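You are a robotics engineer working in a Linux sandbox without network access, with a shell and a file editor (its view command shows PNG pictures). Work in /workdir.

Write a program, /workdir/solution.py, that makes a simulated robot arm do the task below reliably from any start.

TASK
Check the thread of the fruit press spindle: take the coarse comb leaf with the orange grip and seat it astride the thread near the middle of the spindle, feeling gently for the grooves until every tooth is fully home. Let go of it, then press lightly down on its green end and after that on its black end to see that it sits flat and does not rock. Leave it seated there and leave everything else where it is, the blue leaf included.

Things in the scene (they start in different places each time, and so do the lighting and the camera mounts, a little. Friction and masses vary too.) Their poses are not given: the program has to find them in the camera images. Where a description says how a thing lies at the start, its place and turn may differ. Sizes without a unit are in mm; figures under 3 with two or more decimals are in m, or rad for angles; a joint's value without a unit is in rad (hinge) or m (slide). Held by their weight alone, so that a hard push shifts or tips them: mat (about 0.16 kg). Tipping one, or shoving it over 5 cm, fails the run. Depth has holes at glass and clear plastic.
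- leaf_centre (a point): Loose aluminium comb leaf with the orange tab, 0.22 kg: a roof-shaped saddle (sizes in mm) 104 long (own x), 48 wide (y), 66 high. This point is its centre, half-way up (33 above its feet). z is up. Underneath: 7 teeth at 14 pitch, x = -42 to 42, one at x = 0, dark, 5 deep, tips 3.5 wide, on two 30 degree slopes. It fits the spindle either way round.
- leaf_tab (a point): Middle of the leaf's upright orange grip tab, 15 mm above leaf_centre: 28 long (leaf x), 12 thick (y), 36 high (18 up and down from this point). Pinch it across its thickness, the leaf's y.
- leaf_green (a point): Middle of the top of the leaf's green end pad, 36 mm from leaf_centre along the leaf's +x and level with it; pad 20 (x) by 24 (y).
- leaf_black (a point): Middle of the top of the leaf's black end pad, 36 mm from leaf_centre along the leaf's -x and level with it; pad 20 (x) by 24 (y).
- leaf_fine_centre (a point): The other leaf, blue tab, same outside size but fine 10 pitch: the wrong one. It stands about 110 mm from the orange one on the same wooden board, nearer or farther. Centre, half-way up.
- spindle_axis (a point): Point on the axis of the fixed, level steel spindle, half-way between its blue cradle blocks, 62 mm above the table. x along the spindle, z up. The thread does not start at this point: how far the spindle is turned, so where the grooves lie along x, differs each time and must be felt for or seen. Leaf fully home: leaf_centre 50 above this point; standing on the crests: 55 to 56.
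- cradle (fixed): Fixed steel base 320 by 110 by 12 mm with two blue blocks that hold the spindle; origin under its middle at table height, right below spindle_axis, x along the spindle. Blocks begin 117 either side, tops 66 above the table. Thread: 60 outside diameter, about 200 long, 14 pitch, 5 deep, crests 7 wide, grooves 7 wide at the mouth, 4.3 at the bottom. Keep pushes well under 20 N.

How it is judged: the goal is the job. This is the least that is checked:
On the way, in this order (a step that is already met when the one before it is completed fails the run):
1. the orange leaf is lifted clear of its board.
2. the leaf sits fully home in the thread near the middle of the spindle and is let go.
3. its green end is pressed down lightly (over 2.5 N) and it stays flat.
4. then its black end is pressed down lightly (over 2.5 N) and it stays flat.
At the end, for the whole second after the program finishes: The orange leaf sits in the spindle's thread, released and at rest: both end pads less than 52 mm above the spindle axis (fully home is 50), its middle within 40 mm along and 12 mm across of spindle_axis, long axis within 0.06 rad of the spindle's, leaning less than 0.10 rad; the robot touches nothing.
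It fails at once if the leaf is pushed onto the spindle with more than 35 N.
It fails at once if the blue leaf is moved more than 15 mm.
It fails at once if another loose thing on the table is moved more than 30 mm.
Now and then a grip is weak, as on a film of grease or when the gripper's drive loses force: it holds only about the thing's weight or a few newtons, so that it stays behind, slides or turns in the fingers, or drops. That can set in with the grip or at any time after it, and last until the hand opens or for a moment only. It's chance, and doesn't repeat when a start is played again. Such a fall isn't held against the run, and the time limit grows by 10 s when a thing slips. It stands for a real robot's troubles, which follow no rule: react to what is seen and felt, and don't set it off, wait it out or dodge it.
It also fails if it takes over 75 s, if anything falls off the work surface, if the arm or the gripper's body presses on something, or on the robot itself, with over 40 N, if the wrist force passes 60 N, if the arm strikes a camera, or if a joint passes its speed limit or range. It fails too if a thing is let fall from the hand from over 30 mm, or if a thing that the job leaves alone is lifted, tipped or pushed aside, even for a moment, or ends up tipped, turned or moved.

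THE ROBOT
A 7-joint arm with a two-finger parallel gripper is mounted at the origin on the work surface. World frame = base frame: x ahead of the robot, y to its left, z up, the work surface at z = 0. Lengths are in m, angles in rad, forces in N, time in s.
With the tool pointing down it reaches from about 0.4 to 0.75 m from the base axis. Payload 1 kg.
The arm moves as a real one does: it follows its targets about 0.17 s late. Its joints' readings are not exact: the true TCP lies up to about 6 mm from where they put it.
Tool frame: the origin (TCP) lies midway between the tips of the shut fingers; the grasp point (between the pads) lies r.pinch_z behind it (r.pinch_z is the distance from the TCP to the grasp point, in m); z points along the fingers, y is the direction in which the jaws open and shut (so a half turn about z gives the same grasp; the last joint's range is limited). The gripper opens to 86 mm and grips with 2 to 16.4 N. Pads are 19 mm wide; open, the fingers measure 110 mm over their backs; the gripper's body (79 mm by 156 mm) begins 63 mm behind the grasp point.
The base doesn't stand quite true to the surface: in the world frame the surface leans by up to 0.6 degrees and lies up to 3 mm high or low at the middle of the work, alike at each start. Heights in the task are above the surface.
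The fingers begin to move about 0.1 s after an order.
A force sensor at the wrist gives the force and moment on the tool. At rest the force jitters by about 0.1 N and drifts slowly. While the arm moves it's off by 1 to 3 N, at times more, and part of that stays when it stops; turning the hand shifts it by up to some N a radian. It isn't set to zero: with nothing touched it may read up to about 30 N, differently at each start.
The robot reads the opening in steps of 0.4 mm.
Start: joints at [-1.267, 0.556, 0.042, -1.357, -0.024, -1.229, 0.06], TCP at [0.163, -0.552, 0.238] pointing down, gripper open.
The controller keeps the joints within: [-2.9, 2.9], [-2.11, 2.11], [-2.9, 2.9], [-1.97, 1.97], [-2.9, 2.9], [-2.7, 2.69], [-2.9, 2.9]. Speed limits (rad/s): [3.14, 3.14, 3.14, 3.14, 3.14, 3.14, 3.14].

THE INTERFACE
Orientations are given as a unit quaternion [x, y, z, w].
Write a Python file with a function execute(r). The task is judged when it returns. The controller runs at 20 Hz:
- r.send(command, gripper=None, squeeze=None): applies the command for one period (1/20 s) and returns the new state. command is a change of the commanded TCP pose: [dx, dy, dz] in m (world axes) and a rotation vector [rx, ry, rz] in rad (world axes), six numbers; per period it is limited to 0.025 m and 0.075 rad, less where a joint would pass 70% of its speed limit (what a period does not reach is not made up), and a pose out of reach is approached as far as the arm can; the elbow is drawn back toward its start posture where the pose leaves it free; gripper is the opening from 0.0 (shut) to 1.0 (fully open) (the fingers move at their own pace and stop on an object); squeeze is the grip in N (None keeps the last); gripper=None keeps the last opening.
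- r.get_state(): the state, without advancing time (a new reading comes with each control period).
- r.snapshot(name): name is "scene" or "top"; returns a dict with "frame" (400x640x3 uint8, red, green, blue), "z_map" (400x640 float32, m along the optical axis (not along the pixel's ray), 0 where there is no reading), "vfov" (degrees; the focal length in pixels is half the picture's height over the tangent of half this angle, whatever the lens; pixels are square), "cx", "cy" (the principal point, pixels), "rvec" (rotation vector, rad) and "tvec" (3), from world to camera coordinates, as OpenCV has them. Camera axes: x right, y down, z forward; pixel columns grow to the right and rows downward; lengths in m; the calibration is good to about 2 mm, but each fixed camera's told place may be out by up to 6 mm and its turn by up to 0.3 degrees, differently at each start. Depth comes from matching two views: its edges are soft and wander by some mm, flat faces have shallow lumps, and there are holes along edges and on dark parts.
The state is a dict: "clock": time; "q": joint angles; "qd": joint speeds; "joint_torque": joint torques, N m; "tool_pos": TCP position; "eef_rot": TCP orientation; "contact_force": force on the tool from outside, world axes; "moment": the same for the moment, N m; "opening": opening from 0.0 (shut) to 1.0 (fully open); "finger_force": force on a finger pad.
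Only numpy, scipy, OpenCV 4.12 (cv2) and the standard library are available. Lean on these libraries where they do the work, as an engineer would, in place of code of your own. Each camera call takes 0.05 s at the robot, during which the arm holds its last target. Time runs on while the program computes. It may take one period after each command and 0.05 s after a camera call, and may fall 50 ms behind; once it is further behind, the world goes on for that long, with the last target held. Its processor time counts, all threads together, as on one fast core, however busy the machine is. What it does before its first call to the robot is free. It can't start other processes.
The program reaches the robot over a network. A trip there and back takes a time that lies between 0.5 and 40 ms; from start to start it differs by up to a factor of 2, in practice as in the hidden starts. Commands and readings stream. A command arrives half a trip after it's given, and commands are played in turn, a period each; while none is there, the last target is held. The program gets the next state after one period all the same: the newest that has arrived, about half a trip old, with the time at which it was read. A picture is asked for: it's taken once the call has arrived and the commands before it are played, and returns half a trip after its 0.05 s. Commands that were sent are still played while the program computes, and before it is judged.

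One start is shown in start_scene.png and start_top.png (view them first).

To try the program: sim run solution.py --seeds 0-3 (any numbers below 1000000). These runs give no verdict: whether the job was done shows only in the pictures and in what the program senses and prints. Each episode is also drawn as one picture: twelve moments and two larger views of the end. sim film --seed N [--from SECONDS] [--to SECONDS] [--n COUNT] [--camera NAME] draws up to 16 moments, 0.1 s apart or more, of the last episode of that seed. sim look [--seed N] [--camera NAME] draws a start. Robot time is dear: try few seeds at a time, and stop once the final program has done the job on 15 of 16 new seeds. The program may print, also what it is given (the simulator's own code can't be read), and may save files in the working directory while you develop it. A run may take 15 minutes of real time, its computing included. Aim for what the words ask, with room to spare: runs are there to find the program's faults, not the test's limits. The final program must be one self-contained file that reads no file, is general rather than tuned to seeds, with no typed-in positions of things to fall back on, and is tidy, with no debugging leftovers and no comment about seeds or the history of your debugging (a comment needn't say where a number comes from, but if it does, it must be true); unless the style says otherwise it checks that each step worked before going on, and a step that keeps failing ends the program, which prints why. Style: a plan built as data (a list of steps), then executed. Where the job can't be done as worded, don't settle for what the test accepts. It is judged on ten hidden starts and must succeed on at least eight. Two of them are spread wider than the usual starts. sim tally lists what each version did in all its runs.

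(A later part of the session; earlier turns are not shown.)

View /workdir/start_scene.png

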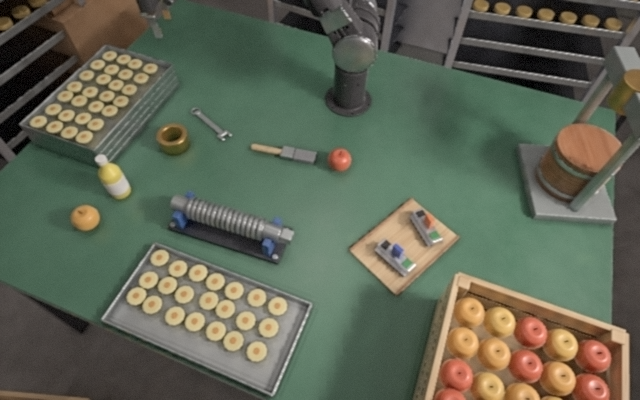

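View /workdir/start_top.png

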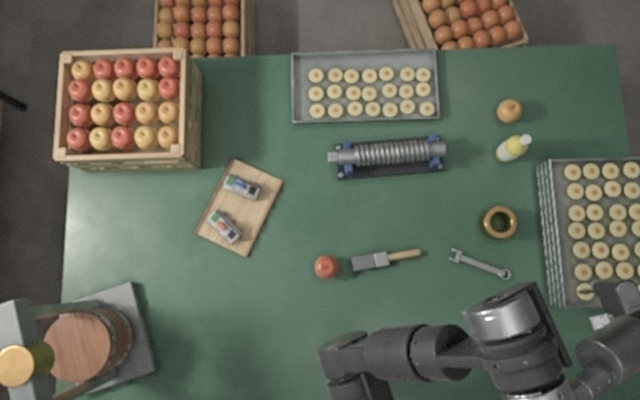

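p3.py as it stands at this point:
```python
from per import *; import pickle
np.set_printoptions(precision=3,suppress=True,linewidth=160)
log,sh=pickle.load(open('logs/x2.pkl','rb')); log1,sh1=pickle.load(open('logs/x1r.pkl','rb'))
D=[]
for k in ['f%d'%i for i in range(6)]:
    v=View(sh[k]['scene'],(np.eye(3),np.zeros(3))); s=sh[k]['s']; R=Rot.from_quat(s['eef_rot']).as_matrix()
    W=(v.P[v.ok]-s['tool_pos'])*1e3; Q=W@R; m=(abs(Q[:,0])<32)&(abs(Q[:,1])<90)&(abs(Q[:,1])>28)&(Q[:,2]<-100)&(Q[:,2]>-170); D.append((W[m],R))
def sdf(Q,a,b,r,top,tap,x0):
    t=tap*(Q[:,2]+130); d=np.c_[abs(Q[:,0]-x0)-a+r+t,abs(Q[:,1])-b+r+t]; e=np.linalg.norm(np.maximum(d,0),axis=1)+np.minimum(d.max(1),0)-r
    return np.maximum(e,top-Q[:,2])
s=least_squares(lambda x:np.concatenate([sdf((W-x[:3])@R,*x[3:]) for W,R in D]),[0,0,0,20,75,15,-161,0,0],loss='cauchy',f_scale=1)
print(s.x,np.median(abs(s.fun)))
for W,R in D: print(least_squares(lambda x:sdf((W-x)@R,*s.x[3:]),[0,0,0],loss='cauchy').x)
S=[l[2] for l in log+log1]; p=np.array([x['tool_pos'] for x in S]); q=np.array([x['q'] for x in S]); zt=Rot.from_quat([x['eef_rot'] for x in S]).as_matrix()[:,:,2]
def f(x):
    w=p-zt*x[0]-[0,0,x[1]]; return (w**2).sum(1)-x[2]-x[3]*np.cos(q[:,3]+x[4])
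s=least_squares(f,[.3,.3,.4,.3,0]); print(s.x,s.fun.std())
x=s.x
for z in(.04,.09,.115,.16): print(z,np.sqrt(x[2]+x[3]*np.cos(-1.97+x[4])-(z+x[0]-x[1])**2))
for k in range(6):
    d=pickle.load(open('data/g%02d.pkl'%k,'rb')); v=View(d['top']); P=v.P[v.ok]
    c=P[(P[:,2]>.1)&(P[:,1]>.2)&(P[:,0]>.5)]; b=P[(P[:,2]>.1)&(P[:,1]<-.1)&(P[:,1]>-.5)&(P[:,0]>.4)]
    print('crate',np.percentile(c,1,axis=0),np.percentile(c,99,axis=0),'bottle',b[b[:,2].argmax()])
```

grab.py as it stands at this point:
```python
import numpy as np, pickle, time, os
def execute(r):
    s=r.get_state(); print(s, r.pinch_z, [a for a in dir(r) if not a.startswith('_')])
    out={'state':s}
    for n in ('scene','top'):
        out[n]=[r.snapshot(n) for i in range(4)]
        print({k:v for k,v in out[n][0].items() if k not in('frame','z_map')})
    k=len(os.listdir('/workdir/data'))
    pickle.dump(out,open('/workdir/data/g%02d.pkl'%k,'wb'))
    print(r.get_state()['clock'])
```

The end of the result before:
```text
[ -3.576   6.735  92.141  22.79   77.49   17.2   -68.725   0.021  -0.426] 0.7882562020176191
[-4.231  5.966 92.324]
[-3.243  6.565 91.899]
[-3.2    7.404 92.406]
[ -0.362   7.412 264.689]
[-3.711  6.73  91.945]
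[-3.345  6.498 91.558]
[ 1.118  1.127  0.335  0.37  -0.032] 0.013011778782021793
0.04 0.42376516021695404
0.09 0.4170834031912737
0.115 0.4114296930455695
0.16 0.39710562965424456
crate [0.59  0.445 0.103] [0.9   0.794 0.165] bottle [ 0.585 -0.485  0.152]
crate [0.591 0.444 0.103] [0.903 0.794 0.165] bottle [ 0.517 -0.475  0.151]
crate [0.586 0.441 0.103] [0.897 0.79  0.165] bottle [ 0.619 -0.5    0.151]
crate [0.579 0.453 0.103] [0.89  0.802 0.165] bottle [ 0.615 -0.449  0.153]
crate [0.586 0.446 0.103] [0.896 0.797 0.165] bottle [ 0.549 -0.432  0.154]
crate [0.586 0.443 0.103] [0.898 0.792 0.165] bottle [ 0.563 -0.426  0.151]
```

```bash
cd /workdir; python3 - <<'E'
s=open('p3.py').read()
s=s.replace("sdf((W-x[:3])@R,*x[3:]) for","sdf((W-x[:3]*[1,1,0])@R,*x[3:]) for")
s=s[:s.index("def f(x)")]+'''
m=(zt[:,2]<-.9999)&(abs(q[:,2])<.6)
A=np.c_[np.ones(m.sum()),p[m,2],p[m,2]**2,q[m,3],q[m,3]**2,q[m,2]**2,q[m,2]]; r=np.hypot(p[m,0],p[m,1]); c=np.linalg.lstsq(A,r,rcond=None)[0]; print(c,(A@c-r).std())
for z in(.04,.09,.115,.16): print(z,np.array([1,z,z*z,-1.97,1.97**2,0,0])@c)
'''
open('p3.py','w').write(s)
E
python3 p3.py; for s in 10 11 12 13 14 15 16 17 18 19 20 21; do sim look --seed $s --camera top; done; ls pics
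```

```text
[  -3.68     6.715 -254.396   20.881   75.885   17.38  -160.864    0.022   -0.359] 0.8002398480274735
[-4.66   5.726  0.186]
[-3.103  6.608 -0.246]
[-3.574  7.484  0.261]
[-4.18   5.729  0.197]
[-3.848  6.609 -0.195]
[-3.412  6.664 -0.582]
[ 0.865 -0.017 -1.075  0.078 -0.068  0.009  0.092] 0.0014962341913032102
0.04 0.4428974690632921
0.09 0.43503992531202085
0.115 0.42909488227966586
0.16 0.415006469278138
picture: /workdir/pics/look_2.png
picture: /workdir/pics/look_3.png
picture: /workdir/pics/look_4.png
picture: /workdir/pics/look_5.png
picture: /workdir/pics/look_6.png
picture: /workdir/pics/look_7.png
picture: /workdir/pics/look_8.png
picture: /workdir/pics/look_9.png
picture: /workdir/pics/look_10.png
picture: /workdir/pics/look_11.png
picture: /workdir/pics/look_12.png
picture: /workdir/pics/look_13.png
film_7_1.png
film_8_1.png
film_9_2.png
look_10.png
look_11.png
look_12.png
look_13.png
look_2.png
look_3.png
look_4.png
look_5.png
look_6.png
look_7.png
look_8.png
look_9.png
part_0_3.png
```

```bash
cd /workdir; python3 -c "
import cv2,numpy as np
I=[cv2.imread('pics/look_%d.png'%i) for i in range(2,14)]; print(I[0].shape)
I=[cv2.resize(i,(640,400))[80:320,90:600] for i in I]
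cv2.imwrite('a.png',np.vstack([np.hstack(I[i:i+3]) for i in range(0,12,3)]))
import pickle
np.set_printoptions(precision=3,suppress=True,linewidth=160)
for f in('x1r','x2'):
  log,sh=pickle.load(open('logs/%s.pkl'%f,'rb'))
  for l in log[::45]: s=l[2]; print(l[0],np.hypot(*s['tool_pos'][:2]).round(4),s['tool_pos'][2].round(4),s['q'])
"
```

View /workdir/a.png

```text
(400, 640, 3)
 0.5711 0.2299 [-1.267  0.566  0.044 -1.365 -0.022 -1.229  0.06 ]
go 0.5864 0.2449 [-0.57   0.508  0.419 -1.424 -0.206 -1.241 -0.564]
go 0.5923 0.2489 [ 0.294  0.518  0.501 -1.403 -0.233 -1.278 -1.293]
hover 0.5958 0.0969 [ 0.5    0.714  0.198 -1.509 -0.161 -0.932 -1.354]
down 0.5987 0.0855 [ 0.56   0.749  0.101 -1.482 -0.087 -0.908 -1.413]
close 0.5954 0.0448 [ 0.587  0.813  0.056 -1.497 -0.054 -0.832 -1.438]
carry 0.595 0.1575 [ 0.588  0.669  0.054 -1.403 -0.036 -1.071 -1.454]
carry 0.4379 0.1573 [ 0.196  0.428 -0.132 -1.867  0.072 -0.85  -1.858]
above 0.4343 0.1379 [ 0.191  0.456 -0.138 -1.897  0.085 -0.795 -1.876]
touch 0.4344 0.1257 [ 0.192  0.477 -0.141 -1.908  0.093 -0.763 -1.884]
slide 0.4351 0.1234 [ 0.201  0.483 -0.144 -1.908  0.096 -0.756 -1.88 ]
slide 0.4342 0.1234 [ 0.225  0.481 -0.152 -1.913  0.099 -0.748 -1.861]
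slide 0.4302 0.1214 [ 0.251  0.481 -0.157 -1.923  0.105 -0.742 -1.847]
slide 0.4314 0.1186 [ 0.257  0.488 -0.161 -1.923  0.104 -0.733 -1.842]
slide 0.4316 0.1182 [ 0.257  0.489 -0.161 -1.923  0.104 -0.732 -1.842]
back 0.432 0.1181 [ 0.241  0.493 -0.154 -1.913  0.112 -0.748 -1.86 ]
relax 0.4322 0.1184 [ 0.238  0.493 -0.152 -1.911  0.113 -0.752 -1.862]
open 0.4322 0.1177 [ 0.251  0.494 -0.159 -1.916  0.112 -0.741 -1.855]
up 0.4332 0.1799 [ 0.265  0.397 -0.173 -1.841  0.084 -0.91  -1.831]
pre 0.4261 0.1279 [ 0.35   0.471 -0.176 -1.919  0.117 -0.763 -1.778]
press 0.4261 0.115 [ 0.354  0.496 -0.185 -1.929  0.132 -0.728 -1.792]
end 0.429 0.2207 [ 0.326  0.348 -0.215 -1.781  0.087 -1.026 -1.807]
 0.5708 0.2295 [-1.268  0.566  0.044 -1.366 -0.022 -1.229  0.06 ]
go 0.5353 0.2459 [-0.409  0.392  0.494 -1.614 -0.19  -1.174 -0.756]
go 0.5122 0.2227 [ 0.38   0.376  0.419 -1.703 -0.148 -1.088 -1.405]
go 0.5142 0.1309 [ 0.71   0.567 -0.017 -1.698  0.009 -0.872 -0.761]
go 0.5096 0.132 [ 0.867  0.63  -0.265 -1.637  0.203 -0.898  0.42 ]
go 0.5121 0.1301 [ 0.901  0.658 -0.322 -1.612  0.246 -0.91   1.457]
hover 0.5207 0.1201 [ 0.732  0.606 -0.058 -1.67   0.043 -0.865  1.458]
down 0.5418 0.07 [ 0.525  0.653  0.253 -1.743 -0.222 -0.768 -0.239]
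lift 0.5388 0.12 [ 0.592  0.592  0.154 -1.674 -0.111 -0.884 -0.624]
carry 0.5318 0.1607 [ 0.14   0.553  0.019 -1.612 -0.013 -0.977 -1.189]
above 0.5256 0.1461 [-0.347  0.572 -0.03  -1.636  0.019 -0.934 -1.677]
t0 0.5256 0.1359 [-0.348  0.585 -0.03  -1.647  0.02  -0.909 -1.677]
t0 0.5259 0.1262 [-0.348  0.599 -0.03  -1.656  0.021 -0.886 -1.677]
t1 0.5254 0.1262 [-0.343  0.598 -0.03  -1.657  0.021 -0.886 -1.674]
t2 0.5245 0.1293 [-0.339  0.594 -0.032 -1.655  0.021 -0.894 -1.671]
t2 0.5211 0.1247 [-0.339  0.599 -0.032 -1.661  0.021 -0.892 -1.671]
t4 0.5227 0.1281 [-0.335  0.594 -0.031 -1.658  0.022 -0.894 -1.665]
t5 0.5223 0.1281 [-0.327  0.594 -0.032 -1.66   0.022 -0.894 -1.66 ]
t6 0.5235 0.1284 [-0.323  0.593 -0.032 -1.66   0.022 -0.89  -1.656]
t7 0.5248 0.1287 [-0.319  0.593 -0.032 -1.66   0.023 -0.886 -1.653]
t8 0.5211 0.1264 [-0.314  0.59  -0.034 -1.672  0.024 -0.876 -1.651]
t9 0.5179 0.1286 [-0.309  0.582 -0.038 -1.68   0.026 -0.876 -1.649]
t10 0.5137 0.1271 [-0.306  0.584 -0.04  -1.683  0.024 -0.883 -1.647]
t10 0.5224 0.1306 [-0.303  0.591 -0.036 -1.656  0.028 -0.899 -1.642]
t12 0.5295 0.1282 [-0.302  0.602 -0.03  -1.643  0.019 -0.895 -1.632]
t13 0.5277 0.1276 [-0.298  0.601 -0.028 -1.647  0.021 -0.896 -1.627]
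```

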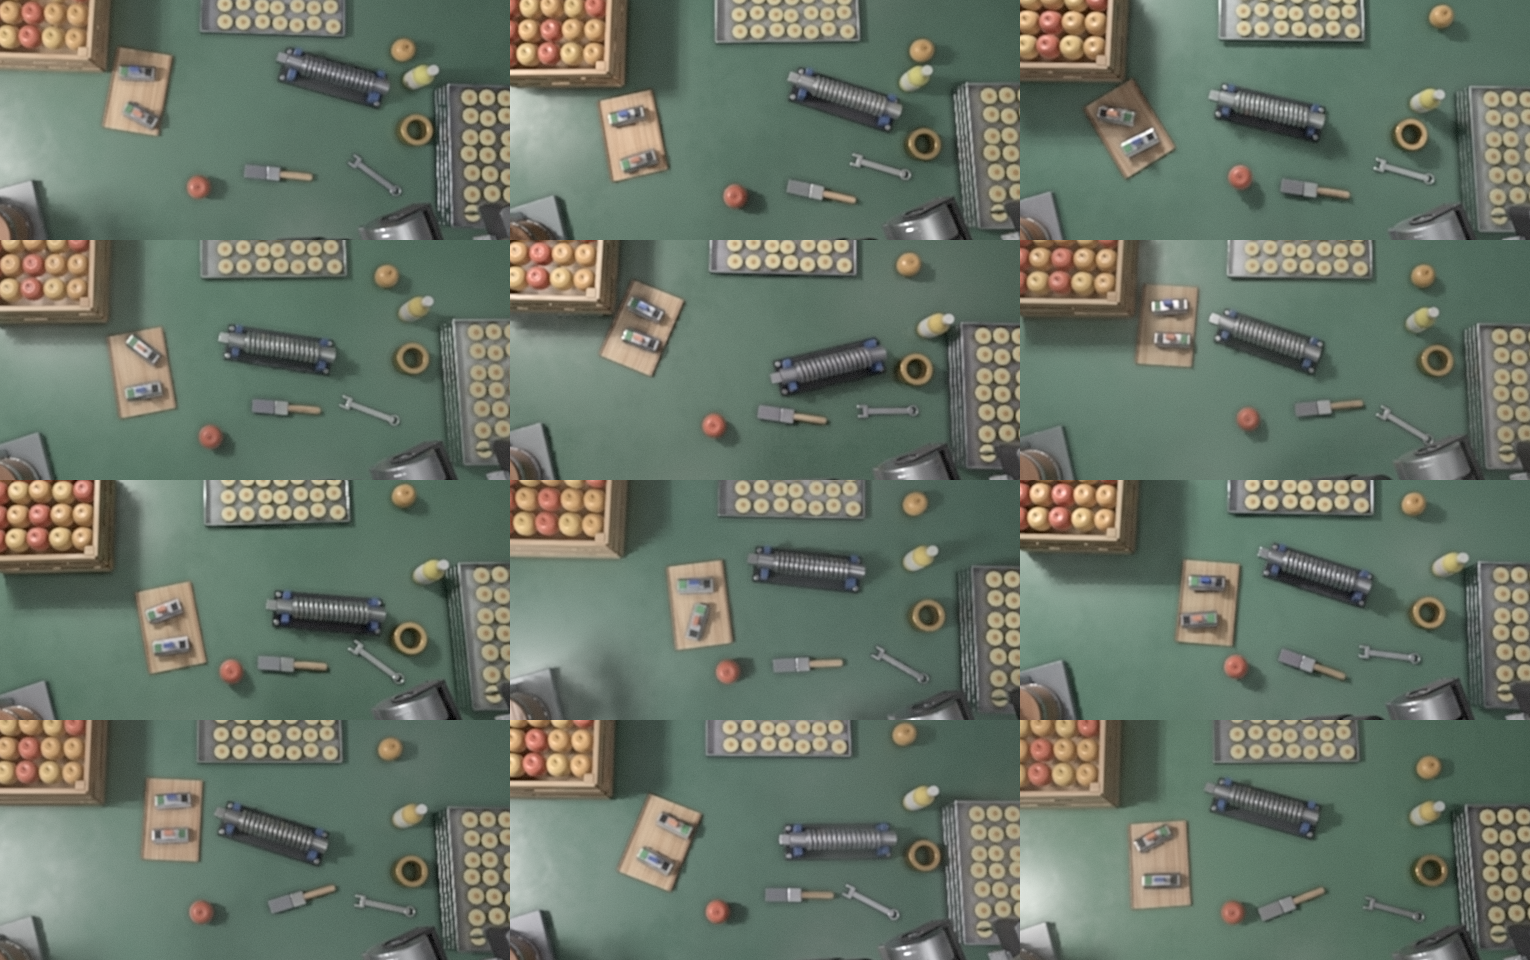

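```bash
cd /workdir; cat > solution.py <<'E'
"""Seat the orange comb leaf in the spindle's thread, then press both its ends.

The cameras find the spindle and the leaf by fitting their shapes to the depth
pictures, and are tied to the arm by fitting the gripper's housing. The grooves
are found by tapping; the seat is gauged with the fingertips against a crest.

All poses are in the table frame: the world frame, levelled onto the surface.
The job is the list PLAN at the end of this file; execute() works through it.
"""
from collections import Counter, deque, namedtuple
from functools import cached_property, partial

import cv2
import numpy as np
from scipy.optimize import least_squares
from scipy.spatial import ConvexHull
from scipy.spatial.transform import Rotation

MM = 1e-3
PERIOD = 0.05
TIME_LIMIT = 75.0
UP = np.array([0.0, 0.0, 1.0])
POINT_DOWN = np.diag([1.0, -1.0, -1.0])

# The things.
BOARD_TOP = 6 * MM
LEAF_FEET = 33 * MM             # feet below the leaf's centre
PAD_ALONG = 36 * MM             # end pads from the leaf's centre
TAB_THICKNESS = 12 * MM
AXIS_HEIGHT = 62 * MM
CREST_RADIUS = 30 * MM
BLOCK_ALONG = 127 * MM          # middles of the cradle blocks from the spindle's
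HOME = 50 * MM                  # leaf's centre above the axis, fully home
ON_CRESTS = 56 * MM             # the same, standing on the crests

# The hand.
FULL_OPENING = 86 * MM
CLEAR_OPENING = 42 * MM
SQUEEZE = 16.4
TIP_HEIGHT = 5 * MM             # fingertips above the leaf's centre in the grip
WRIST_TURN = 2.2                # furthest the hand is turned from the arm's direction

# Heights of the fingertips above the table, speeds and forces.
TRAVEL_HEIGHT = 0.22
CARRY_HEIGHT = 0.16
FEEL_SPEED = 5 * MM
TOUCH_FORCE = 2.5
SEAT_FORCE = 6.0
PRESS_FORCE = 4.5
BUMP_FORCE = 15.0

# Places along the spindle to tap: closer together than the 3.5 mm in which a
# tooth enters a groove, over one pitch, and back again in between.
TAPS = np.array([-5, -2.5, 0, 2.5, 5, 7.5, 6.2, 3.7, 1.2, -1.3, -3.8, -6.3]) * MM

Pose = namedtuple("Pose", "p R")
Fit = namedtuple("Fit", "pose cost matched")
X, Y, Z, ROLL, PITCH, YAW = range(6)


class StepFailed(Exception):
    """A step's check did not pass."""


def require(condition, problem):
    if not condition:
        raise StepFailed(problem)


def turn(rotvec):
    return Rotation.from_rotvec(rotvec).as_matrix()


def turn_z(angle):
    return turn(np.multiply.outer(angle, UP))


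def yaw_of(R):
    return np.arctan2(R[1, 0], R[0, 0])


def azimuth(p):
    return np.arctan2(p[1], p[0])


def wrap(angle, period=2 * np.pi):
    return (angle + period / 2) % period - period / 2


def at_height(p, z):
    return np.array([p[0], p[1], z])


# ------------------------------------------------------------------ cameras

class View:
    """A few averaged pictures of one camera, levelled onto the table.

    `table` is the surface as this camera sees it in the world frame; it is
    measured unless given. `shift` moves this camera's points onto another's.
    """

    def __init__(self, shots, table=None, shift=0.0):
        first = shots[0]
        depths = np.array([shot["z_map"] for shot in shots])
        readings = (depths > 0).sum(0)
        self.valid = readings > 0
        self.depth = (depths.sum(0) / np.maximum(readings, 1)).astype(np.float32)
        self.shots = shots
        self.focal = self.depth.shape[0] / 2 / np.tan(np.radians(first["vfov"]) / 2)
        self.centre = np.array([first["cx"], first["cy"]])
        self.R = turn(np.array(first["rvec"], float)).T
        self.origin = -self.R @ first["tvec"]
        self.table = table or self._measure_table()
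        self.R = self.table.R.T @ self.R
        self.origin = self.table.R.T @ (self.origin - self.table.p) + shift

    def _measure_table(self):
        P = self._cloud(3)[self.valid[::3, ::3]]
        reach = np.hypot(P[:, 0], P[:, 1])
        P = P[(abs(P[:, 2]) < 25 * MM) & (reach > 0.25) & (reach < 0.85)]
        require(len(P) > 1000, "a camera does not show the table")
        A = np.c_[P[:, :2], np.ones(len(P))]
        inlier = np.ones(len(P), bool)
        for _ in range(6):
            plane = np.linalg.lstsq(A[inlier], P[inlier, 2], rcond=None)[0]
            off = P[:, 2] - A @ plane
            inlier = abs(off) < 2 * off[inlier].std() + 0.5 * MM
        return Pose(plane[2] * UP, turn([plane[1], -plane[0], 0.0]))

    def _cloud(self, stride):
        v, u = np.indices(self.depth.shape)[:, ::stride, ::stride]
        return self.origin + self.rays(u, v) * self.depth[::stride, ::stride, None]

    def rays(self, u, v):
        """Directions through pixels, of unit length along the optical axis."""
        x, y = (u - self.centre[0]) / self.focal, (v - self.centre[1]) / self.focal
        return np.stack([x, y, np.ones_like(x)], -1) @ self.R.T

    def project(self, points):
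        seen = (points - self.origin) @ self.R
        return seen[..., :2] / seen[..., 2:] * self.focal + self.centre

    def sample(self, image, points):
        u, v = np.moveaxis(np.rint(self.project(points)).astype(int), -1, 0)
        return image[v.clip(0, image.shape[0] - 1), u.clip(0, image.shape[1] - 1)]

    def plane_depth(self, height):
        v, u = np.indices(self.depth.shape)
        return ((height - self.origin[2]) / self.rays(u, v)[..., 2]).astype(np.float32)

    @cached_property
    def points(self):
        return self._cloud(1)

    @cached_property
    def height(self):
        """Height above the table; far below it where there is no reading."""
        return np.where(self.valid, self.points[..., 2], -1.0)

    @cached_property
    def tint(self):
        """How red, green and blue each pixel is, whatever its brightness."""
        frame = np.mean([shot["frame"] for shot in self.shots], 0, dtype=np.float32)
        r, g, b = cv2.split(frame)
        total = r + g + b + 30
        return {"red": (r - g) / total, "green": (g - np.maximum(r, b)) / total,
                "blue": (b - r) / total}


def prism(x0, x1, profile):
    """Face planes of a convex part of the leaf, mirrored in y; sizes in mm."""
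    corners = [(x, side * y, z) for x in (x0, x1) for side in (-1, 1) for y, z in profile]
    planes = np.unique(ConvexHull(np.array(corners) * MM).equations.round(7), axis=0)
    return planes.astype(np.float32)


LEAF_PARTS = [
    prism(-52, 52, [(15, -3), (15, -25)]),                          # back
    prism(-52, 52, [(15, -15), (24, -20), (24, -28), (21, -33)]),   # roof and teeth
    prism(-14, 14, [(6, -3), (6, 33)]),                             # tab
    prism(26, 46, [(12, -3), (12, 0)]),                             # green pad
    prism(-46, -26, [(12, -3), (12, 0)]),                           # black pad
]
TAB_SPOTS = np.array([(x, 0, 30) for x in (-7, 0, 7)]) * MM
GREEN_SPOTS = np.array([(36 + x, y, 0) for x in (-4, 4) for y in (-5, 5)]) * MM
BLACK_SPOTS = GREEN_SPOTS * [-1, 1, 1]
FLOOR_SPOTS = np.array([(x, y, -33) for x in (-40, 0, 40) for y in (-42, 42)]
                       + [(-72, 0, -33), (72, 0, -33)]) * MM


class LeafFitter:
    """Matches a drawn leaf to a patch of a depth picture.

    `backdrop` is the depth picture without the leaf. The loss is bounded, so
    whatever hides part of the leaf does not pull at the fit.
    """

    SIZE = 64
    LEVER = 40.0    # a turn is counted as the mm it moves a point this far out

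    def __init__(self, view, backdrop, near):
        limit = np.array(view.depth.shape[::-1]) - self.SIZE
        u0, v0 = np.clip(np.rint(view.project(near)).astype(int) - self.SIZE // 2, 0, limit)
        patch = np.s_[v0:v0 + self.SIZE, u0:u0 + self.SIZE]
        self.origin = view.origin
        self.depth, self.backdrop = view.depth[patch], backdrop[patch]
        self.valid = view.valid[patch]
        self.rays = {}
        for fine in (1, 2):
            v, u = (np.indices((self.SIZE * fine,) * 2) + 0.5) / fine - 0.5
            self.rays[fine] = view.rays(u + u0, v + v0).reshape(-1, 3).T.astype(np.float32)

    def draw(self, pose, fine):
        """Blurred as the camera does: the depth error in mm, and the leaf's cover."""
        eye = np.append(pose.R.T @ (self.origin - pose.p), 1).astype(np.float32)
        rays = pose.R.T.astype(np.float32) @ self.rays[fine]
        nearest = np.full(rays.shape[1], np.inf, np.float32)
        for planes in LEAF_PARTS:
            outside = planes @ eye
            closing = (planes[:, :3] @ rays) / -outside[:, None]
            enter = closing[outside > 0].min(0)
            hit = (enter > 0) & (enter > closing[outside <= 0].max(0))
            nearest[hit] = np.minimum(nearest[hit], 1 / enter[hit])
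        cover = np.isfinite(nearest)
        layers = np.dstack([np.where(cover, nearest, 0), cover]).astype(np.float32)
        layers = cv2.resize(layers.reshape(self.SIZE * fine, -1, 2), (self.SIZE,) * 2,
                            interpolation=cv2.INTER_AREA)
        depth, cover = cv2.split(cv2.GaussianBlur(layers, (0, 0), 1.0))
        error = depth + (1 - cover) * self.backdrop - self.depth
        return error * self.valid / MM, cover

    def cost(self, pose, fine=1):
        return np.minimum(abs(self.draw(pose, fine)[0]), 15).sum()

    def refine(self, start, free):
        """Improve the pose in the free ones of its own six directions."""
        def moved(x):
            change = np.zeros(6)
            change[list(free)] = x
            return Pose(start.p + start.R @ change[:3] * MM, start.R @ turn(change[3:] / self.LEVER))

        def error(x, fine):
            return self.draw(moved(x), fine)[0].ravel()

        def slopes(x, fine):
            steps = np.eye(len(x)) * 1.6 / fine
            return np.transpose([error(x + h, fine) - error(x - h, fine) for h in steps]) * fine / 3.2

        x = np.zeros(len(free))
        for fine, scale in ((1, 12.0), (2, 5.0)):
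            x = least_squares(error, x, slopes, args=(fine,), loss="arctan", f_scale=scale,
                              x_scale=5.0, max_nfev=6, ftol=1e-3).x
        residual, cover = self.draw(moved(x), 2)
        matched = ((abs(residual) < 5) & self.valid)[cover > 0.5].mean()
        return Fit(moved(x), self.cost(moved(x), 2), matched)

    def best(self, guesses, free, tries=1):
        """Refine the most promising guesses and keep the best fit."""
        fits = [self.refine(guess, free) for guess in sorted(guesses, key=self.cost)[:tries]]
        return min(fits, key=lambda fit: fit.cost)


def spot_leaf_on_board(view):
    """Rough pose of the leaf that stands at board height and has an orange tab."""
    centre_height = BOARD_TOP + LEAF_FEET
    tab_tops = view.points[(abs(view.height - centre_height - 31 * MM) < 12 * MM)
                           & (view.tint["red"] > 0.015)]
    tab_tops = tab_tops[np.hypot(tab_tops[:, 0], tab_tops[:, 1]) < 0.85]
    require(len(tab_tops), "no orange tab in sight")
    places = np.unique(np.rint(tab_tops[:, :2] / (4 * MM)), axis=0) * 4 * MM
    places = np.c_[places, np.full(len(places), centre_height)]
    turns = turn_z(np.radians(np.arange(0, 360, 10)))

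    def under(image, spots):
        return view.sample(image, places[:, None, None] + spots @ turns.transpose(0, 2, 1))

    cost = 0.0
    for spots in (TAB_SPOTS, GREEN_SPOTS, BLACK_SPOTS, FLOOR_SPOTS):
        off = abs(under(view.height, spots) - centre_height - spots[:, 2])
        cost += np.minimum(off / (15 * MM), 1).mean(-1)
    for tint, spots in (("red", TAB_SPOTS), ("green", GREEN_SPOTS)):
        cost += 1 - np.clip(under(view.tint[tint], spots).mean(-1) / 0.055, 0, 1)
    i, j = np.unravel_index(cost.argmin(), cost.shape)
    require(cost[i, j] < 1.8, "nothing on the board looks like the orange leaf")
    return Pose(places[i], turns[j])


def spot_moved_leaf(view, backdrop):
    """Possible poses of the leaf, from what is new against the backdrop."""
    new = view.valid & (backdrop - view.depth > 8 * MM) & (view.height > 8 * MM)
    new = cv2.morphologyEx(new.astype(np.uint8), cv2.MORPH_OPEN, np.ones((3, 3)))
    count, labels, stats, _ = cv2.connectedComponentsWithStats(new)
    blobs = [labels == i for i in range(1, count) if 150 < stats[i, cv2.CC_STAT_AREA] < 1500]
    blobs = [blob for blob in blobs if view.height[blob].max() < 0.18]
    require(blobs, "the leaf is not in sight")
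    P = view.points[max(blobs, key=lambda blob: (view.tint["red"][blob] > 0.06).sum())]
    middle = P.mean(0)
    length = np.linalg.svd(P[:, :2] - middle[:2], full_matrices=False)[2][0]
    guesses = []
    for roll in (0, 0.5, -0.5, 1.1, -1.1, 1.85, -1.85, 2.5, -2.5):
        for pitch in (0, 0.4, -0.4):
            for yaw in azimuth(length) + np.array([0, 0.25, -0.25]):
                R = Rotation.from_euler("xyz", [roll, pitch, yaw]).as_matrix()
                guesses += [Pose(middle + R[:, 2] * 10 * MM - UP * sink, R)
                            for sink in (5 * MM, 15 * MM)]
    return guesses


def green_end_forward(pose, views):
    """The pose, turned end for end if need be so that its +x is the green end."""
    def green(spots):
        return sum(view.sample(view.tint["green"], pose.p + spots @ pose.R.T).mean()
                   for view in views)
    return pose if green(GREEN_SPOTS) >= green(BLACK_SPOTS) else Pose(pose.p, pose.R @ turn_z(np.pi))


def spot_spindle(view):
    """Pose of the spindle's middle: the grey ridge with blue blocks at both ends."""
    blue = view.points[(view.tint["blue"] > 0.08) & (abs(view.height - 52 * MM) < 22 * MM)]
    ridge = (abs(view.height - 86 * MM) < 14 * MM) & (abs(view.tint["blue"]) < 0.07)
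    ridge = cv2.morphologyEx(ridge.astype(np.uint8), cv2.MORPH_CLOSE, np.ones((3, 3)))
    count, labels, stats, _ = cv2.connectedComponentsWithStats(ridge)
    found = []
    for i in np.flatnonzero(stats[1:, cv2.CC_STAT_AREA] > 300) + 1:
        P = view.points[(labels == i) & view.valid]
        middle = at_height(P.mean(0), AXIS_HEIGHT)
        R = turn_z(azimuth(np.linalg.svd(P[:, :2] - middle[:2], full_matrices=False)[2][0]))
        x, y, _ = ((blue - middle) @ R).T
        ends = [x[(abs(y) < 60 * MM) & (abs(x - side * BLOCK_ALONG) < 45 * MM)] for side in (-1, 1)]
        if min(map(len, ends)) >= 8:
            middle += R[:, 0] * np.mean([np.median(end) for end in ends])
            found.append((min(map(len, ends)), Pose(middle, R)))
    require(found, "the spindle is not in sight")
    p, R = max(found, key=lambda item: item[0])[1]

    Q = (view.points[view.height > AXIS_HEIGHT + 6 * MM] - p) @ R
    eye = (R.T @ (view.origin - p))[1:]
    radius = np.hypot(Q[:, 1], Q[:, 2])
    facing = Q[:, 1:] @ eye > 0.72 * radius * np.linalg.norm(eye)
    x, y, z = Q[facing & (abs(Q[:, 0]) < 95 * MM) & (radius < 40 * MM)].T
    across, skew, _ = least_squares(lambda c: np.hypot(y - c[0] - c[1] * x, z) - c[2],
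                                    [0, 0, CREST_RADIUS], loss="soft_l1", f_scale=MM).x
    return Pose(p + R[:, 1] * across, R @ turn_z(skew))


def housing_distance(Q):
    """Distance from the gripper's housing, a rounded box; tool frame, in mm."""
    corner = 17.4
    beyond = abs(Q[:, :2]) - [20.9, 75.9] + corner + 0.022 * (Q[:, 2:] + 130)
    sides = np.linalg.norm(beyond.clip(0), axis=1) + beyond.max(1).clip(max=0) - corner
    return np.maximum(sides, -161 - Q[:, 2])


def spot_hand(view, hand):
    """Where the camera sees the hand, less where the arm says it is."""
    P = (view.points[view.height > hand.p[2] + 60 * MM] - hand.p) / MM
    offset = np.zeros(3)
    for margin in (22, 6):
        Q = (P - offset) @ hand.R
        near = P[(abs(housing_distance(Q)) < margin) & (abs(Q[:, 1]) > 28 + margin / 2)
                 & (Q[:, 2] < -100)]
        require(len(near) > 150, "the camera does not show the hand")
        offset = least_squares(lambda d: housing_distance((near - d) @ hand.R), offset,
                               loss="cauchy", f_scale=margin / 5).x
    require(np.linalg.norm(offset) < 25, "the hand is not where the arm says it is")
    return offset * MM


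# ---------------------------------------------------------------------- arm

class Arm:
    """Moves the hand in the table frame and keeps track of its commanded pose.

    The orientation is a heading, never wrapped, so that the last joint stays
    in its range, and a tilt away from pointing down.
    """

    def __init__(self, robot, table):
        self.robot, self.table = robot, table
        self.forces = deque(maxlen=4)
        self.poses = deque(maxlen=4)
        self._read(robot.get_state())
        self.heading = azimuth(self.pose.p)
        self.adopt_pose()

    def _read(self, state):
        level = self.table.R.T
        self.pose = Pose(level @ (state["tool_pos"] - self.table.p),
                         level @ Rotation.from_quat(state["eef_rot"]).as_matrix())
        self.gap = state["opening"] * FULL_OPENING
        self.poses.append(self.pose)
        self.forces.append(level @ state["contact_force"])

    @property
    def force(self):
        return self.forces[-1]

    @property
    def steady_force(self):
        return np.mean(self.forces, 0)

    @property
    def has_tab(self):
        return abs(self.gap - TAB_THICKNESS) < 2 * MM

    def adopt_pose(self):
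        """Take the measured pose as the commanded one; for a free hand at rest."""
        self.target = np.mean([pose.p for pose in self.poses], 0)
        self.heading += wrap(yaw_of(self.pose.R) - self.heading)
        upright = turn_z(self.heading) @ POINT_DOWN
        self.tilt = Rotation.from_matrix(self.pose.R @ upright.T).as_rotvec()

    def heading_for(self, yaw, place):
        """The heading along a line that is nearest to the present one and in range."""
        ahead = azimuth(place)
        options = ahead + wrap(yaw - ahead, np.pi) + np.array([-np.pi, 0, np.pi])
        options = options[abs(options - ahead) < WRIST_TURN]
        return options[abs(options - self.heading).argmin()]

    def command(self, target, heading=None, tilt=None):
        """Play one control period toward the given pose."""
        before = turn(self.tilt) @ turn_z(self.heading)
        self.heading = self.heading if heading is None else heading
        self.tilt = self.tilt if tilt is None else tilt
        spin = Rotation.from_matrix(turn(self.tilt) @ turn_z(self.heading) @ before.T).as_rotvec()
        change = np.r_[self.table.R @ (target - self.target), self.table.R @ spin]
        self.target = np.array(target)
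        self._read(self.robot.send(change))

    def hold(self, seconds):
        for _ in range(round(seconds / PERIOD)):
            self.command(self.target)

    def set_fingers(self, gap):
        self._read(self.robot.send(np.zeros(6), gripper=gap / FULL_OPENING, squeeze=SQUEEZE))

    def move(self, goal, heading=None, tilt=np.zeros(3), speed=0.25, carrying=False):
        """Move smoothly, in an arc round the base; stop on a bump or a lost leaf."""
        def polar(p, *rest):
            return np.r_[azimuth(p), np.hypot(p[0], p[1]), p[2], np.hstack(rest)]

        start = polar(self.target, self.heading, self.tilt)
        span = polar(goal, self.heading if heading is None else heading, tilt) - start
        length = np.linalg.norm(span[:3] * [start[1], 1, 1])
        seconds = max(length / speed, np.linalg.norm(span[3:]) / 0.85, 2.5 * np.sqrt(length), 0.15)
        free = self.steady_force
        for s in np.linspace(0, 1, int(seconds / PERIOD) + 2)[1:]:
            angle, reach, z, *orientation = start + span * s * s * (3 - 2 * s)
            self.command(np.array([reach * np.cos(angle), reach * np.sin(angle), z]),
                         orientation[0], np.array(orientation[1:]))
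            require(np.linalg.norm(self.force - free) < BUMP_FORCE, "the hand bumped into something")
            require(self.has_tab or not carrying, "the leaf slipped out of the fingers")

    def touch(self, free, depth, force=TOUCH_FORCE, speed=FEEL_SPEED):
        """Sink until the push is `force` above the reading `free`; return the place."""
        for _ in range(int(depth / speed / PERIOD)):
            self.command(self.target - UP * speed * PERIOD)
            if self.force[2] - free[2] > force and self.forces[-2][2] - free[2] > force / 3:
                return self.pose.p
        raise StepFailed("nothing was felt where it should be")


# ---------------------------------------------------------------------- job

class Job:
    """What is known so far. Things are placed as the scene camera sees them."""

    def __init__(self, robot):
        self.robot = robot
        self.arm = None
        self.tables = {}            # by camera: the surface as it sees it
        self.shifts = {}            # by camera: from its points to the scene camera's
        self.backdrops = {}         # by camera: the depth picture without the leaf
        self.views = {}             # by camera: the newest view
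        self.offset = np.zeros(3)   # from the arm's readings to the scene camera's
        self.spindle = None
        self.leaf = None
        self.free_force = None      # wrist reading with the leaf hanging free
        self.crest_tap = None       # hand height with the leaf on the crests
        self.seat = None            # hand position with the leaf home
        self.crest = None           # height of the fingertips on a crest

    @property
    def clock(self):
        return self.robot.get_state()["clock"]

    def look(self, camera, count=3):
        shots = [self.robot.snapshot(camera) for _ in range(count)]
        view = View(shots, self.tables.get(camera), self.shifts.get(camera, 0.0))
        self.tables[camera], self.views[camera] = view.table, view
        return view

    def look_at_hand(self):
        """Let the arm come to rest, then tie the scene camera to its readings."""
        self.arm.hold(0.4)
        view = self.look("scene")
        self.arm.hold(0.1)
        self.offset = spot_hand(view, self.arm.pose)

    def fit_leaf(self, camera, guesses, free, tries=1):
        fitter = LeafFitter(self.views[camera], self.backdrops[camera], guesses[0].p)
        return fitter.best(guesses, free, tries)

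    def on_spindle(self, along, up):
        """The point, in the arm's readings, along and above the spindle's middle."""
        return self.spindle.p + self.spindle.R @ [along, 0, up] - self.offset


def find_spindle(job):
    views = [job.look("scene"), job.look("top")]
    scene, top = (spot_spindle(view) for view in views)
    skew = wrap(yaw_of(top.R) - yaw_of(scene.R), np.pi)
    require(np.linalg.norm(scene.p - top.p) < 35 * MM and abs(skew) < 0.05,
            "the cameras disagree on the spindle")
    job.spindle = Pose(scene.p, scene.R @ turn_z(skew / 2))
    job.shifts["top"] = scene.p - top.p
    job.offset = job.shifts["top"] / 2
    lean = Rotation.from_matrix([view.table.R for view in views]).mean().as_matrix()
    job.arm = Arm(job.robot, Pose(np.mean([view.table.p for view in views], 0), lean))


def take_leaf_pose(job, guesses, free, tries=1):
    """Fit in the top view, then in the scene view unless the leaf is hidden there."""
    top = job.fit_leaf("top", guesses, free, tries)
    nearby = [Pose(top.pose.p + np.array([dx, dy, 0]) * MM, top.pose.R)
              for dx in (0, -6, 6) for dy in (0, -6, 6)]
    scene = job.fit_leaf("scene", nearby, free)
    require(max(top.matched, scene.matched) > 0.6, "the leaf's shape does not match the pictures")
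    job.leaf = scene.pose if scene.matched > 0.5 else top.pose


def find_leaf_on_board(job):
    guess = spot_leaf_on_board(job.look("top"))
    job.backdrops = {name: view.plane_depth(BOARD_TOP) for name, view in job.views.items()}
    take_leaf_pose(job, [guess], (X, Y, Z, YAW))
    for name, view in job.views.items():
        _, cover = (fitter := LeafFitter(view, job.backdrops[name], job.leaf.p)).draw(job.leaf, 1)
        hidden = np.zeros(view.depth.shape, np.uint8)
        hidden[fitter.patch] = cv2.dilate((cover > 0.05).astype(np.uint8), np.ones((5, 5)))
        job.backdrops[name] = np.where((hidden > 0) | ~view.valid, job.backdrops[name], view.depth)


def stand_back(job):
    """Put down what is held, and move to where both cameras see the work."""
    arm = job.arm
    arm.hold(0.3)
    if arm.has_tab and arm.steady_force[2] - job.free_force[2] < 1.5:
        arm.touch(job.free_force, arm.target[2] - LEAF_FEET, force=1.5, speed=12 * MM)
    arm.set_fingers(CLEAR_OPENING)
    arm.hold(0.4)
    arm.move(at_height(arm.target, TRAVEL_HEIGHT))
    swing = -0.8 if azimuth(arm.target) > 0.2 else 0.8
    arm.move(turn_z(swing) @ arm.target, arm.heading + swing, speed=0.3)
    arm.hold(0.2)


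def find_leaf_again(job):
    job.look("scene")
    guesses = spot_moved_leaf(job.look("top"), job.backdrops["top"])
    take_leaf_pose(job, guesses, range(6), tries=3)
    require(job.leaf.R[2, 2] > np.cos(0.7), "the leaf has fallen over; its tab cannot be reached")
    if job.leaf.R[2, 2] > np.cos(0.12):
        job.leaf = Pose(job.leaf.p, turn_z(yaw_of(job.leaf.R)))
    job.leaf = green_end_forward(job.leaf, job.views.values())


def go_to_leaf(job):
    arm = job.arm
    arm.set_fingers(CLEAR_OPENING)
    above = job.leaf.p - job.offset + UP * 75 * MM
    arm.move(at_height(above, TRAVEL_HEIGHT), arm.heading_for(yaw_of(job.leaf.R), above), speed=0.3)
    arm.move(above)
    job.look_at_hand()
    arm.adopt_pose()


def pinch_tab(job):
    arm = job.arm
    normal = job.leaf.R[:, 2]
    tilt = Rotation.align_vectors([normal], [UP])[0].as_rotvec()
    grip = job.leaf.p - job.offset + normal * TIP_HEIGHT
    heading = arm.heading_for(yaw_of(turn(tilt).T @ job.leaf.R), grip)
    arm.set_fingers(CLEAR_OPENING)
    arm.move(grip + normal * 45 * MM, heading, tilt)
    arm.move(grip, heading, tilt, speed=0.06)
    arm.hold(0.35)
    job.free_force = arm.steady_force - UP * 2.2
    arm.set_fingers(0.0)
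    arm.hold(0.55)
    require(arm.has_tab, f"the fingers closed to {arm.gap / MM:.0f} mm, not on the tab")


def lift_leaf(job):
    arm = job.arm
    arm.move(at_height(arm.target, CARRY_HEIGHT), tilt=arm.tilt, speed=0.1, carrying=True)


def carry_to_spindle(job):
    arm = job.arm
    goal = at_height(job.on_spindle(TAPS[0], 0), CARRY_HEIGHT)
    arm.move(goal, arm.heading_for(yaw_of(job.spindle.R), goal), speed=0.2, carrying=True)


def line_up(job):
    """See how the leaf hangs in the fingers, and hold it level just over the crests."""
    arm = job.arm
    job.look_at_hand()
    job.free_force = arm.steady_force
    heading = arm.heading
    tips, R = arm.pose.p + job.offset, turn_z(heading)
    guesses = [Pose(tips - R @ turn([0, pitch, 0]) @ UP * (TIP_HEIGHT + slid), R @ turn([0, pitch, 0]))
               for slid in (0, 8 * MM, 16 * MM) for pitch in (0, 0.25, -0.25)]
    held = job.fit_leaf("scene", guesses, (X, Y, Z, PITCH))
    arm.hold(0.1)
    arm.adopt_pose()
    require(arm.has_tab, "the leaf slipped out of the fingers")
    require(held.matched > 0.3, "the leaf is not seen in the fingers")
    pitch = Rotation.from_matrix(R.T @ held.pose.R).as_rotvec()[1]
    tilt = -R[:, 1] * pitch * (abs(pitch) > 0.06)
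    hanging = turn(tilt) @ (held.pose.p - tips)
    hanging -= R[:, 1] * (hanging @ R[:, 1]) / 2
    print(f"  held: {(R.T @ (held.pose.p - tips) / MM).round(1)} mm from the tips, pitch {pitch:.2f}, match {held.matched:.2f}")
    arm.move(job.on_spindle(TAPS[0], ON_CRESTS + 7 * MM) - hanging, heading, tilt, carrying=True)
    arm.hold(0.2)


def feel_for_grooves(job):
    """Tap the leaf along the thread until one tap goes deeper than another."""
    arm = job.arm
    axis = job.spindle.R[:, 0]
    first = arm.target - axis * TAPS[0]
    contacts = []

    def tap(along):
        if contacts:
            clear = contacts[-1][2] + 9 * MM
            over = first + axis * along
            arm.move(at_height(arm.target, clear), tilt=arm.tilt, carrying=True)
            arm.hold(0.15)
            arm.move(at_height(over, clear), tilt=arm.tilt, carrying=True)
            arm.move(at_height(over, max(p[2] for p in contacts) + 2 * MM), tilt=arm.tilt, carrying=True)
        contacts.append(arm.touch(job.free_force, 20 * MM))

    for along in TAPS:
        tap(along)
        heights = np.array(contacts)[:, 2]
        if np.ptp(heights) > 3 * MM:
            break
    print(f"  taps: {((heights - heights[0]) / MM).round(1)} mm")
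    require(np.ptp(heights) > 3 * MM, "no groove was felt")
    require(np.ptp(heights) < 8 * MM, "the leaf slid in the fingers")
    job.crest_tap = heights.max()
    if heights.argmin() < len(heights) - 1:
        tap((contacts[heights.argmin()] - first) @ axis)


def push_home(job):
    """Push gently while swaying across the spindle, yielding to side forces."""
    arm = job.arm
    R = job.spindle.R
    beat = np.arange(49)
    sway = 2.5 * MM * np.sin(beat * 2 * np.pi / 16) * np.clip(1.5 - beat / 24, 0, 1)
    for aside in np.diff(sway):
        along, across, up = R.T @ (arm.force - job.free_force)
        sink = np.clip((SEAT_FORCE - up) * 0.04, 0, 0.2) - 0.1 * (up > 2 * SEAT_FORCE)
        arm.command(arm.target + R @ [along * 0.06 * MM, across * 0.08 * MM + aside, -sink * MM])
    job.seat = arm.pose.p
    drop = job.crest_tap - job.seat[2]
    print(f"  sank {drop / MM:.1f} mm below the crests")
    require(drop > 4 * MM, "the teeth did not go home")


def check_seat(job):
    """Look at the free leaf: it must stand upright in the grooves."""
    job.look_at_hand()
    axis = job.spindle.R[:, 0]
    along = (job.seat + job.offset - job.spindle.p) @ axis
    guesses = [Pose(job.spindle.p + job.spindle.R @ [along + shift, 0, HOME], job.spindle.R)
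               for shift in (0, -6 * MM, 6 * MM)]
    seen = job.fit_leaf("scene", guesses, (X, Y, Z, ROLL))
    require(seen.matched > 0.4, "the leaf is not seen on the spindle")
    job.leaf = green_end_forward(Pose(seen.pose.p, job.spindle.R), [job.views["scene"]])
    along, across, up = job.spindle.R.T @ (seen.pose.p - job.spindle.p)
    roll = Rotation.from_matrix(job.spindle.R.T @ seen.pose.R).as_rotvec()[0]
    side = job.spindle.R[:, 1] @ (seen.pose.p - job.seat - job.offset)
    print(f"  seen {along / MM:.1f} along, {across / MM:.1f} across ({side / MM:.1f}), {up / MM:.1f} up, roll {roll:.3f}, match {seen.matched:.2f}")
    require(up < HOME + 4.5 * MM, "the leaf stands on the crests")


def let_go(job):
    arm = job.arm
    arm.set_fingers(CLEAR_OPENING)
    arm.hold(0.35)
    require(arm.gap > TAB_THICKNESS + 12 * MM, "the fingers did not open")
    arm.move(at_height(arm.target, job.on_spindle(0, HOME + 60 * MM)[2]))
    arm.set_fingers(0.0)


def reach_down(job, along, height):
    """Bring the shut fingers to rest over the leaf's middle line, passing over the tab."""
    arm = job.arm
    axis = job.leaf.R[:, 0]
    spot = job.seat + axis * ((job.leaf.p - job.offset - job.seat) @ axis + along)
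    arm.move(at_height(spot, arm.target[2]))
    arm.move(at_height(spot, height), speed=0.1)
    arm.hold(0.3)
    return arm.steady_force


def gauge_crest(job):
    """Touch a crest beside the leaf: the zero from which the pads are measured."""
    arm = job.arm
    free = reach_down(job, 2 * PAD_ALONG, job.on_spindle(0, CREST_RADIUS + 6 * MM)[2])
    job.crest = arm.touch(free, 16 * MM)[2]
    print(f"  crest {(job.crest - job.on_spindle(0, CREST_RADIUS)[2]) / MM:.1f}")
    arm.move(at_height(arm.target, job.crest + 34 * MM))


def press_end(job, side):
    """Press one end pad lightly; it must be at the home height and not give way."""
    arm = job.arm
    home = job.crest + HOME - CREST_RADIUS
    free = reach_down(job, side * PAD_ALONG, home + 6 * MM)
    first = arm.touch(free, 14 * MM, force=1.5, speed=3.5 * MM)
    pushes = []
    for _ in range(24):
        pushes.append(arm.force[2] - free[2])
        arm.command(arm.target - UP * np.clip((PRESS_FORCE - pushes[-1]) * 0.025, 0, 0.1) * MM * (len(pushes) > 4))
    push, last = np.median(pushes[-10:]), arm.pose.p
    arm.move(arm.target + UP * 5 * MM, speed=8 * MM)
    arm.move(at_height(arm.target, home + 48 * MM))
    height, gave = last[2] - home + HOME, first[2] - last[2]
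    print(f"  {push:.1f} N: pad {height / MM:.1f} mm above the axis, gave {gave / MM:.1f} mm")
    require(push > 3.3, "the press was too light")
    require(abs(height - HOME) < 1.8 * MM, "the pad is not at the home height")
    require(gave < 1.2 * MM, "the leaf rocked")


def withdraw(job):
    job.arm.move(at_height(job.arm.target, TRAVEL_HEIGHT))


# `fallback` names the step to go on from if the check fails. A recovery step
# is only entered that way, or from the recovery step before it.
Step = namedtuple("Step", "name action fallback recovery", defaults=(False,))

PLAN = [
    Step("find the spindle", find_spindle, "find the spindle"),
    Step("find the orange leaf", find_leaf_on_board, "find the orange leaf"),
    Step("stand back", stand_back, "stand back", recovery=True),
    Step("find the leaf again", find_leaf_again, "find the leaf again", recovery=True),
    Step("go to the leaf", go_to_leaf, "stand back"),
    Step("pinch the tab", pinch_tab, "stand back"),
    Step("lift the leaf", lift_leaf, "stand back"),
    Step("carry it to the spindle", carry_to_spindle, "stand back"),
    Step("line it up", line_up, "stand back"),
    Step("feel for the grooves", feel_for_grooves, "stand back"),
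    Step("push it home", push_home, "stand back"),
    Step("let go", let_go, "let go"),
    Step("look at the seat", check_seat, "stand back"),
    Step("gauge a crest", gauge_crest, "stand back"),
    Step("press the green end", partial(press_end, side=+1), "stand back"),
    Step("press the black end", partial(press_end, side=-1), "stand back"),
    Step("withdraw", withdraw, "withdraw"),
    Step("look at the result", check_seat, "stand back"),
]
ATTEMPTS = 3


def execute(r):
    job = Job(r)
    names = [step.name for step in PLAN]
    failures = Counter()
    index, recovering = 0, False
    while index < len(PLAN):
        step = PLAN[index]
        index += 1
        if step.recovery and not recovering:
            continue
        print(f"{job.clock:5.1f} s  {step.name}")
        try:
            step.action(job)
            recovering = step.recovery
        except StepFailed as problem:
            failures[step.name] += 1
            if failures[step.name] == ATTEMPTS:
                print(f"Stopped: '{step.name}' keeps failing: {problem}.")
                return
            print(f"  failed: {problem}")
            index, recovering = names.index(step.fallback), True
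    print("Done: the leaf is home, and lay flat under both presses.")
E
sed -i 's/        patch = np.s_\[v0/        self.patch = patch = np.s_[v0/' solution.py
cat > wrap.txt <<'E'

import pickle as _pk, zlib as _zl
_exec=execute
class _R:
    def __init__(s,r): s.r=r; s.log=[]; s.shots=[]; s.cmd=np.zeros(3); s.tag=''; s.pinch_z=r.pinch_z
    def get_state(s): return s.r.get_state()
    def send(s,c,gripper=None,squeeze=None):
        st=s.r.send(c,gripper,squeeze); s.cmd=s.cmd+c[:3]; s.log.append((s.tag,s.cmd,st)); return st
    def snapshot(s,n):
        x=s.r.snapshot(n); s.shots.append((s.tag,n,x,s.r.get_state())); return x
def execute(r):
    w=_R(r); J=[]
    def mk(st):
        def f(job):
            w.tag=st.action.__name__ if hasattr(st.action,'__name__') else st.name.split()[2]; J[:]=[job]
            if st.name in HOOKS: HOOKS[st.name](job)
            st.action(job)
        return st._replace(action=f)
    PLAN[:]=[mk(s) for s in PLAN]
    try: _exec(w)
    finally:
        k='%04x'%(_zl.crc32(np.array(w.shots[0][2]['tvec']).tobytes())&0xffff); print('log',k)
        _pk.dump((w.log,w.shots[:33],tuple(J[0].spindle or ())),open('/workdir/logs/%s.pkl'%k,'wb'))
HOOKS={}
E
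cat > off.py <<'E'
import pickle,time,sys,numpy as np, solution as S
np.set_printoptions(precision=4,suppress=True)
class R:
    def __init__(s,d): s.d=d; s.i=0
    def snapshot(s,n): s.i+=1; return s.d[n][s.i%4]
    def get_state(s): return s.d['state']
for k in range(6):
    j=S.Job(R(pickle.load(open('data/g%02d.pkl'%k,'rb')))); t=time.process_time(); S.find_spindle(j); t1=time.process_time(); S.find_leaf_on_board(j)
    print(j.spindle.p,S.yaw_of(j.spindle.R),j.leaf.p,S.yaw_of(j.leaf.R),t1-t,time.process_time()-t1)
E
OMP_NUM_THREADS=1 python3 off.py
```

```text
[ 0.4629 -0.0528  0.062 ] -1.9068928833830074 [0.4439 0.4065 0.0383] -1.87816130479233 0.49934010699999987 0.8637609750000004
[ 0.4776 -0.2057  0.062 ] -1.8502205282590503 [0.4238 0.3267 0.037 ] 1.389159648597046 0.2735713300000002 0.8357568340000001
[ 0.4625 -0.1534  0.062 ] 1.6281844349428718 [0.4879 0.1994 0.0369] -2.6187252844339914 0.14243216200000042 0.560968173
[0.4376 0.0078 0.062 ] 1.8800905814936213 [0.4998 0.3201 0.0376] 2.0991180982311275 0.19152517400000058 0.5145888629999993
[ 0.4985 -0.1444  0.062 ] 1.2659175246087322 [0.4432 0.375  0.0383] 1.4261905244348638 0.1615400280000001 1.0207599849999998
[0.4284 0.0189 0.062 ] -1.712297435830641 [0.4702 0.446  0.0384] -0.6826091846669765 0.17183962099999928 0.6932855680000003
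```

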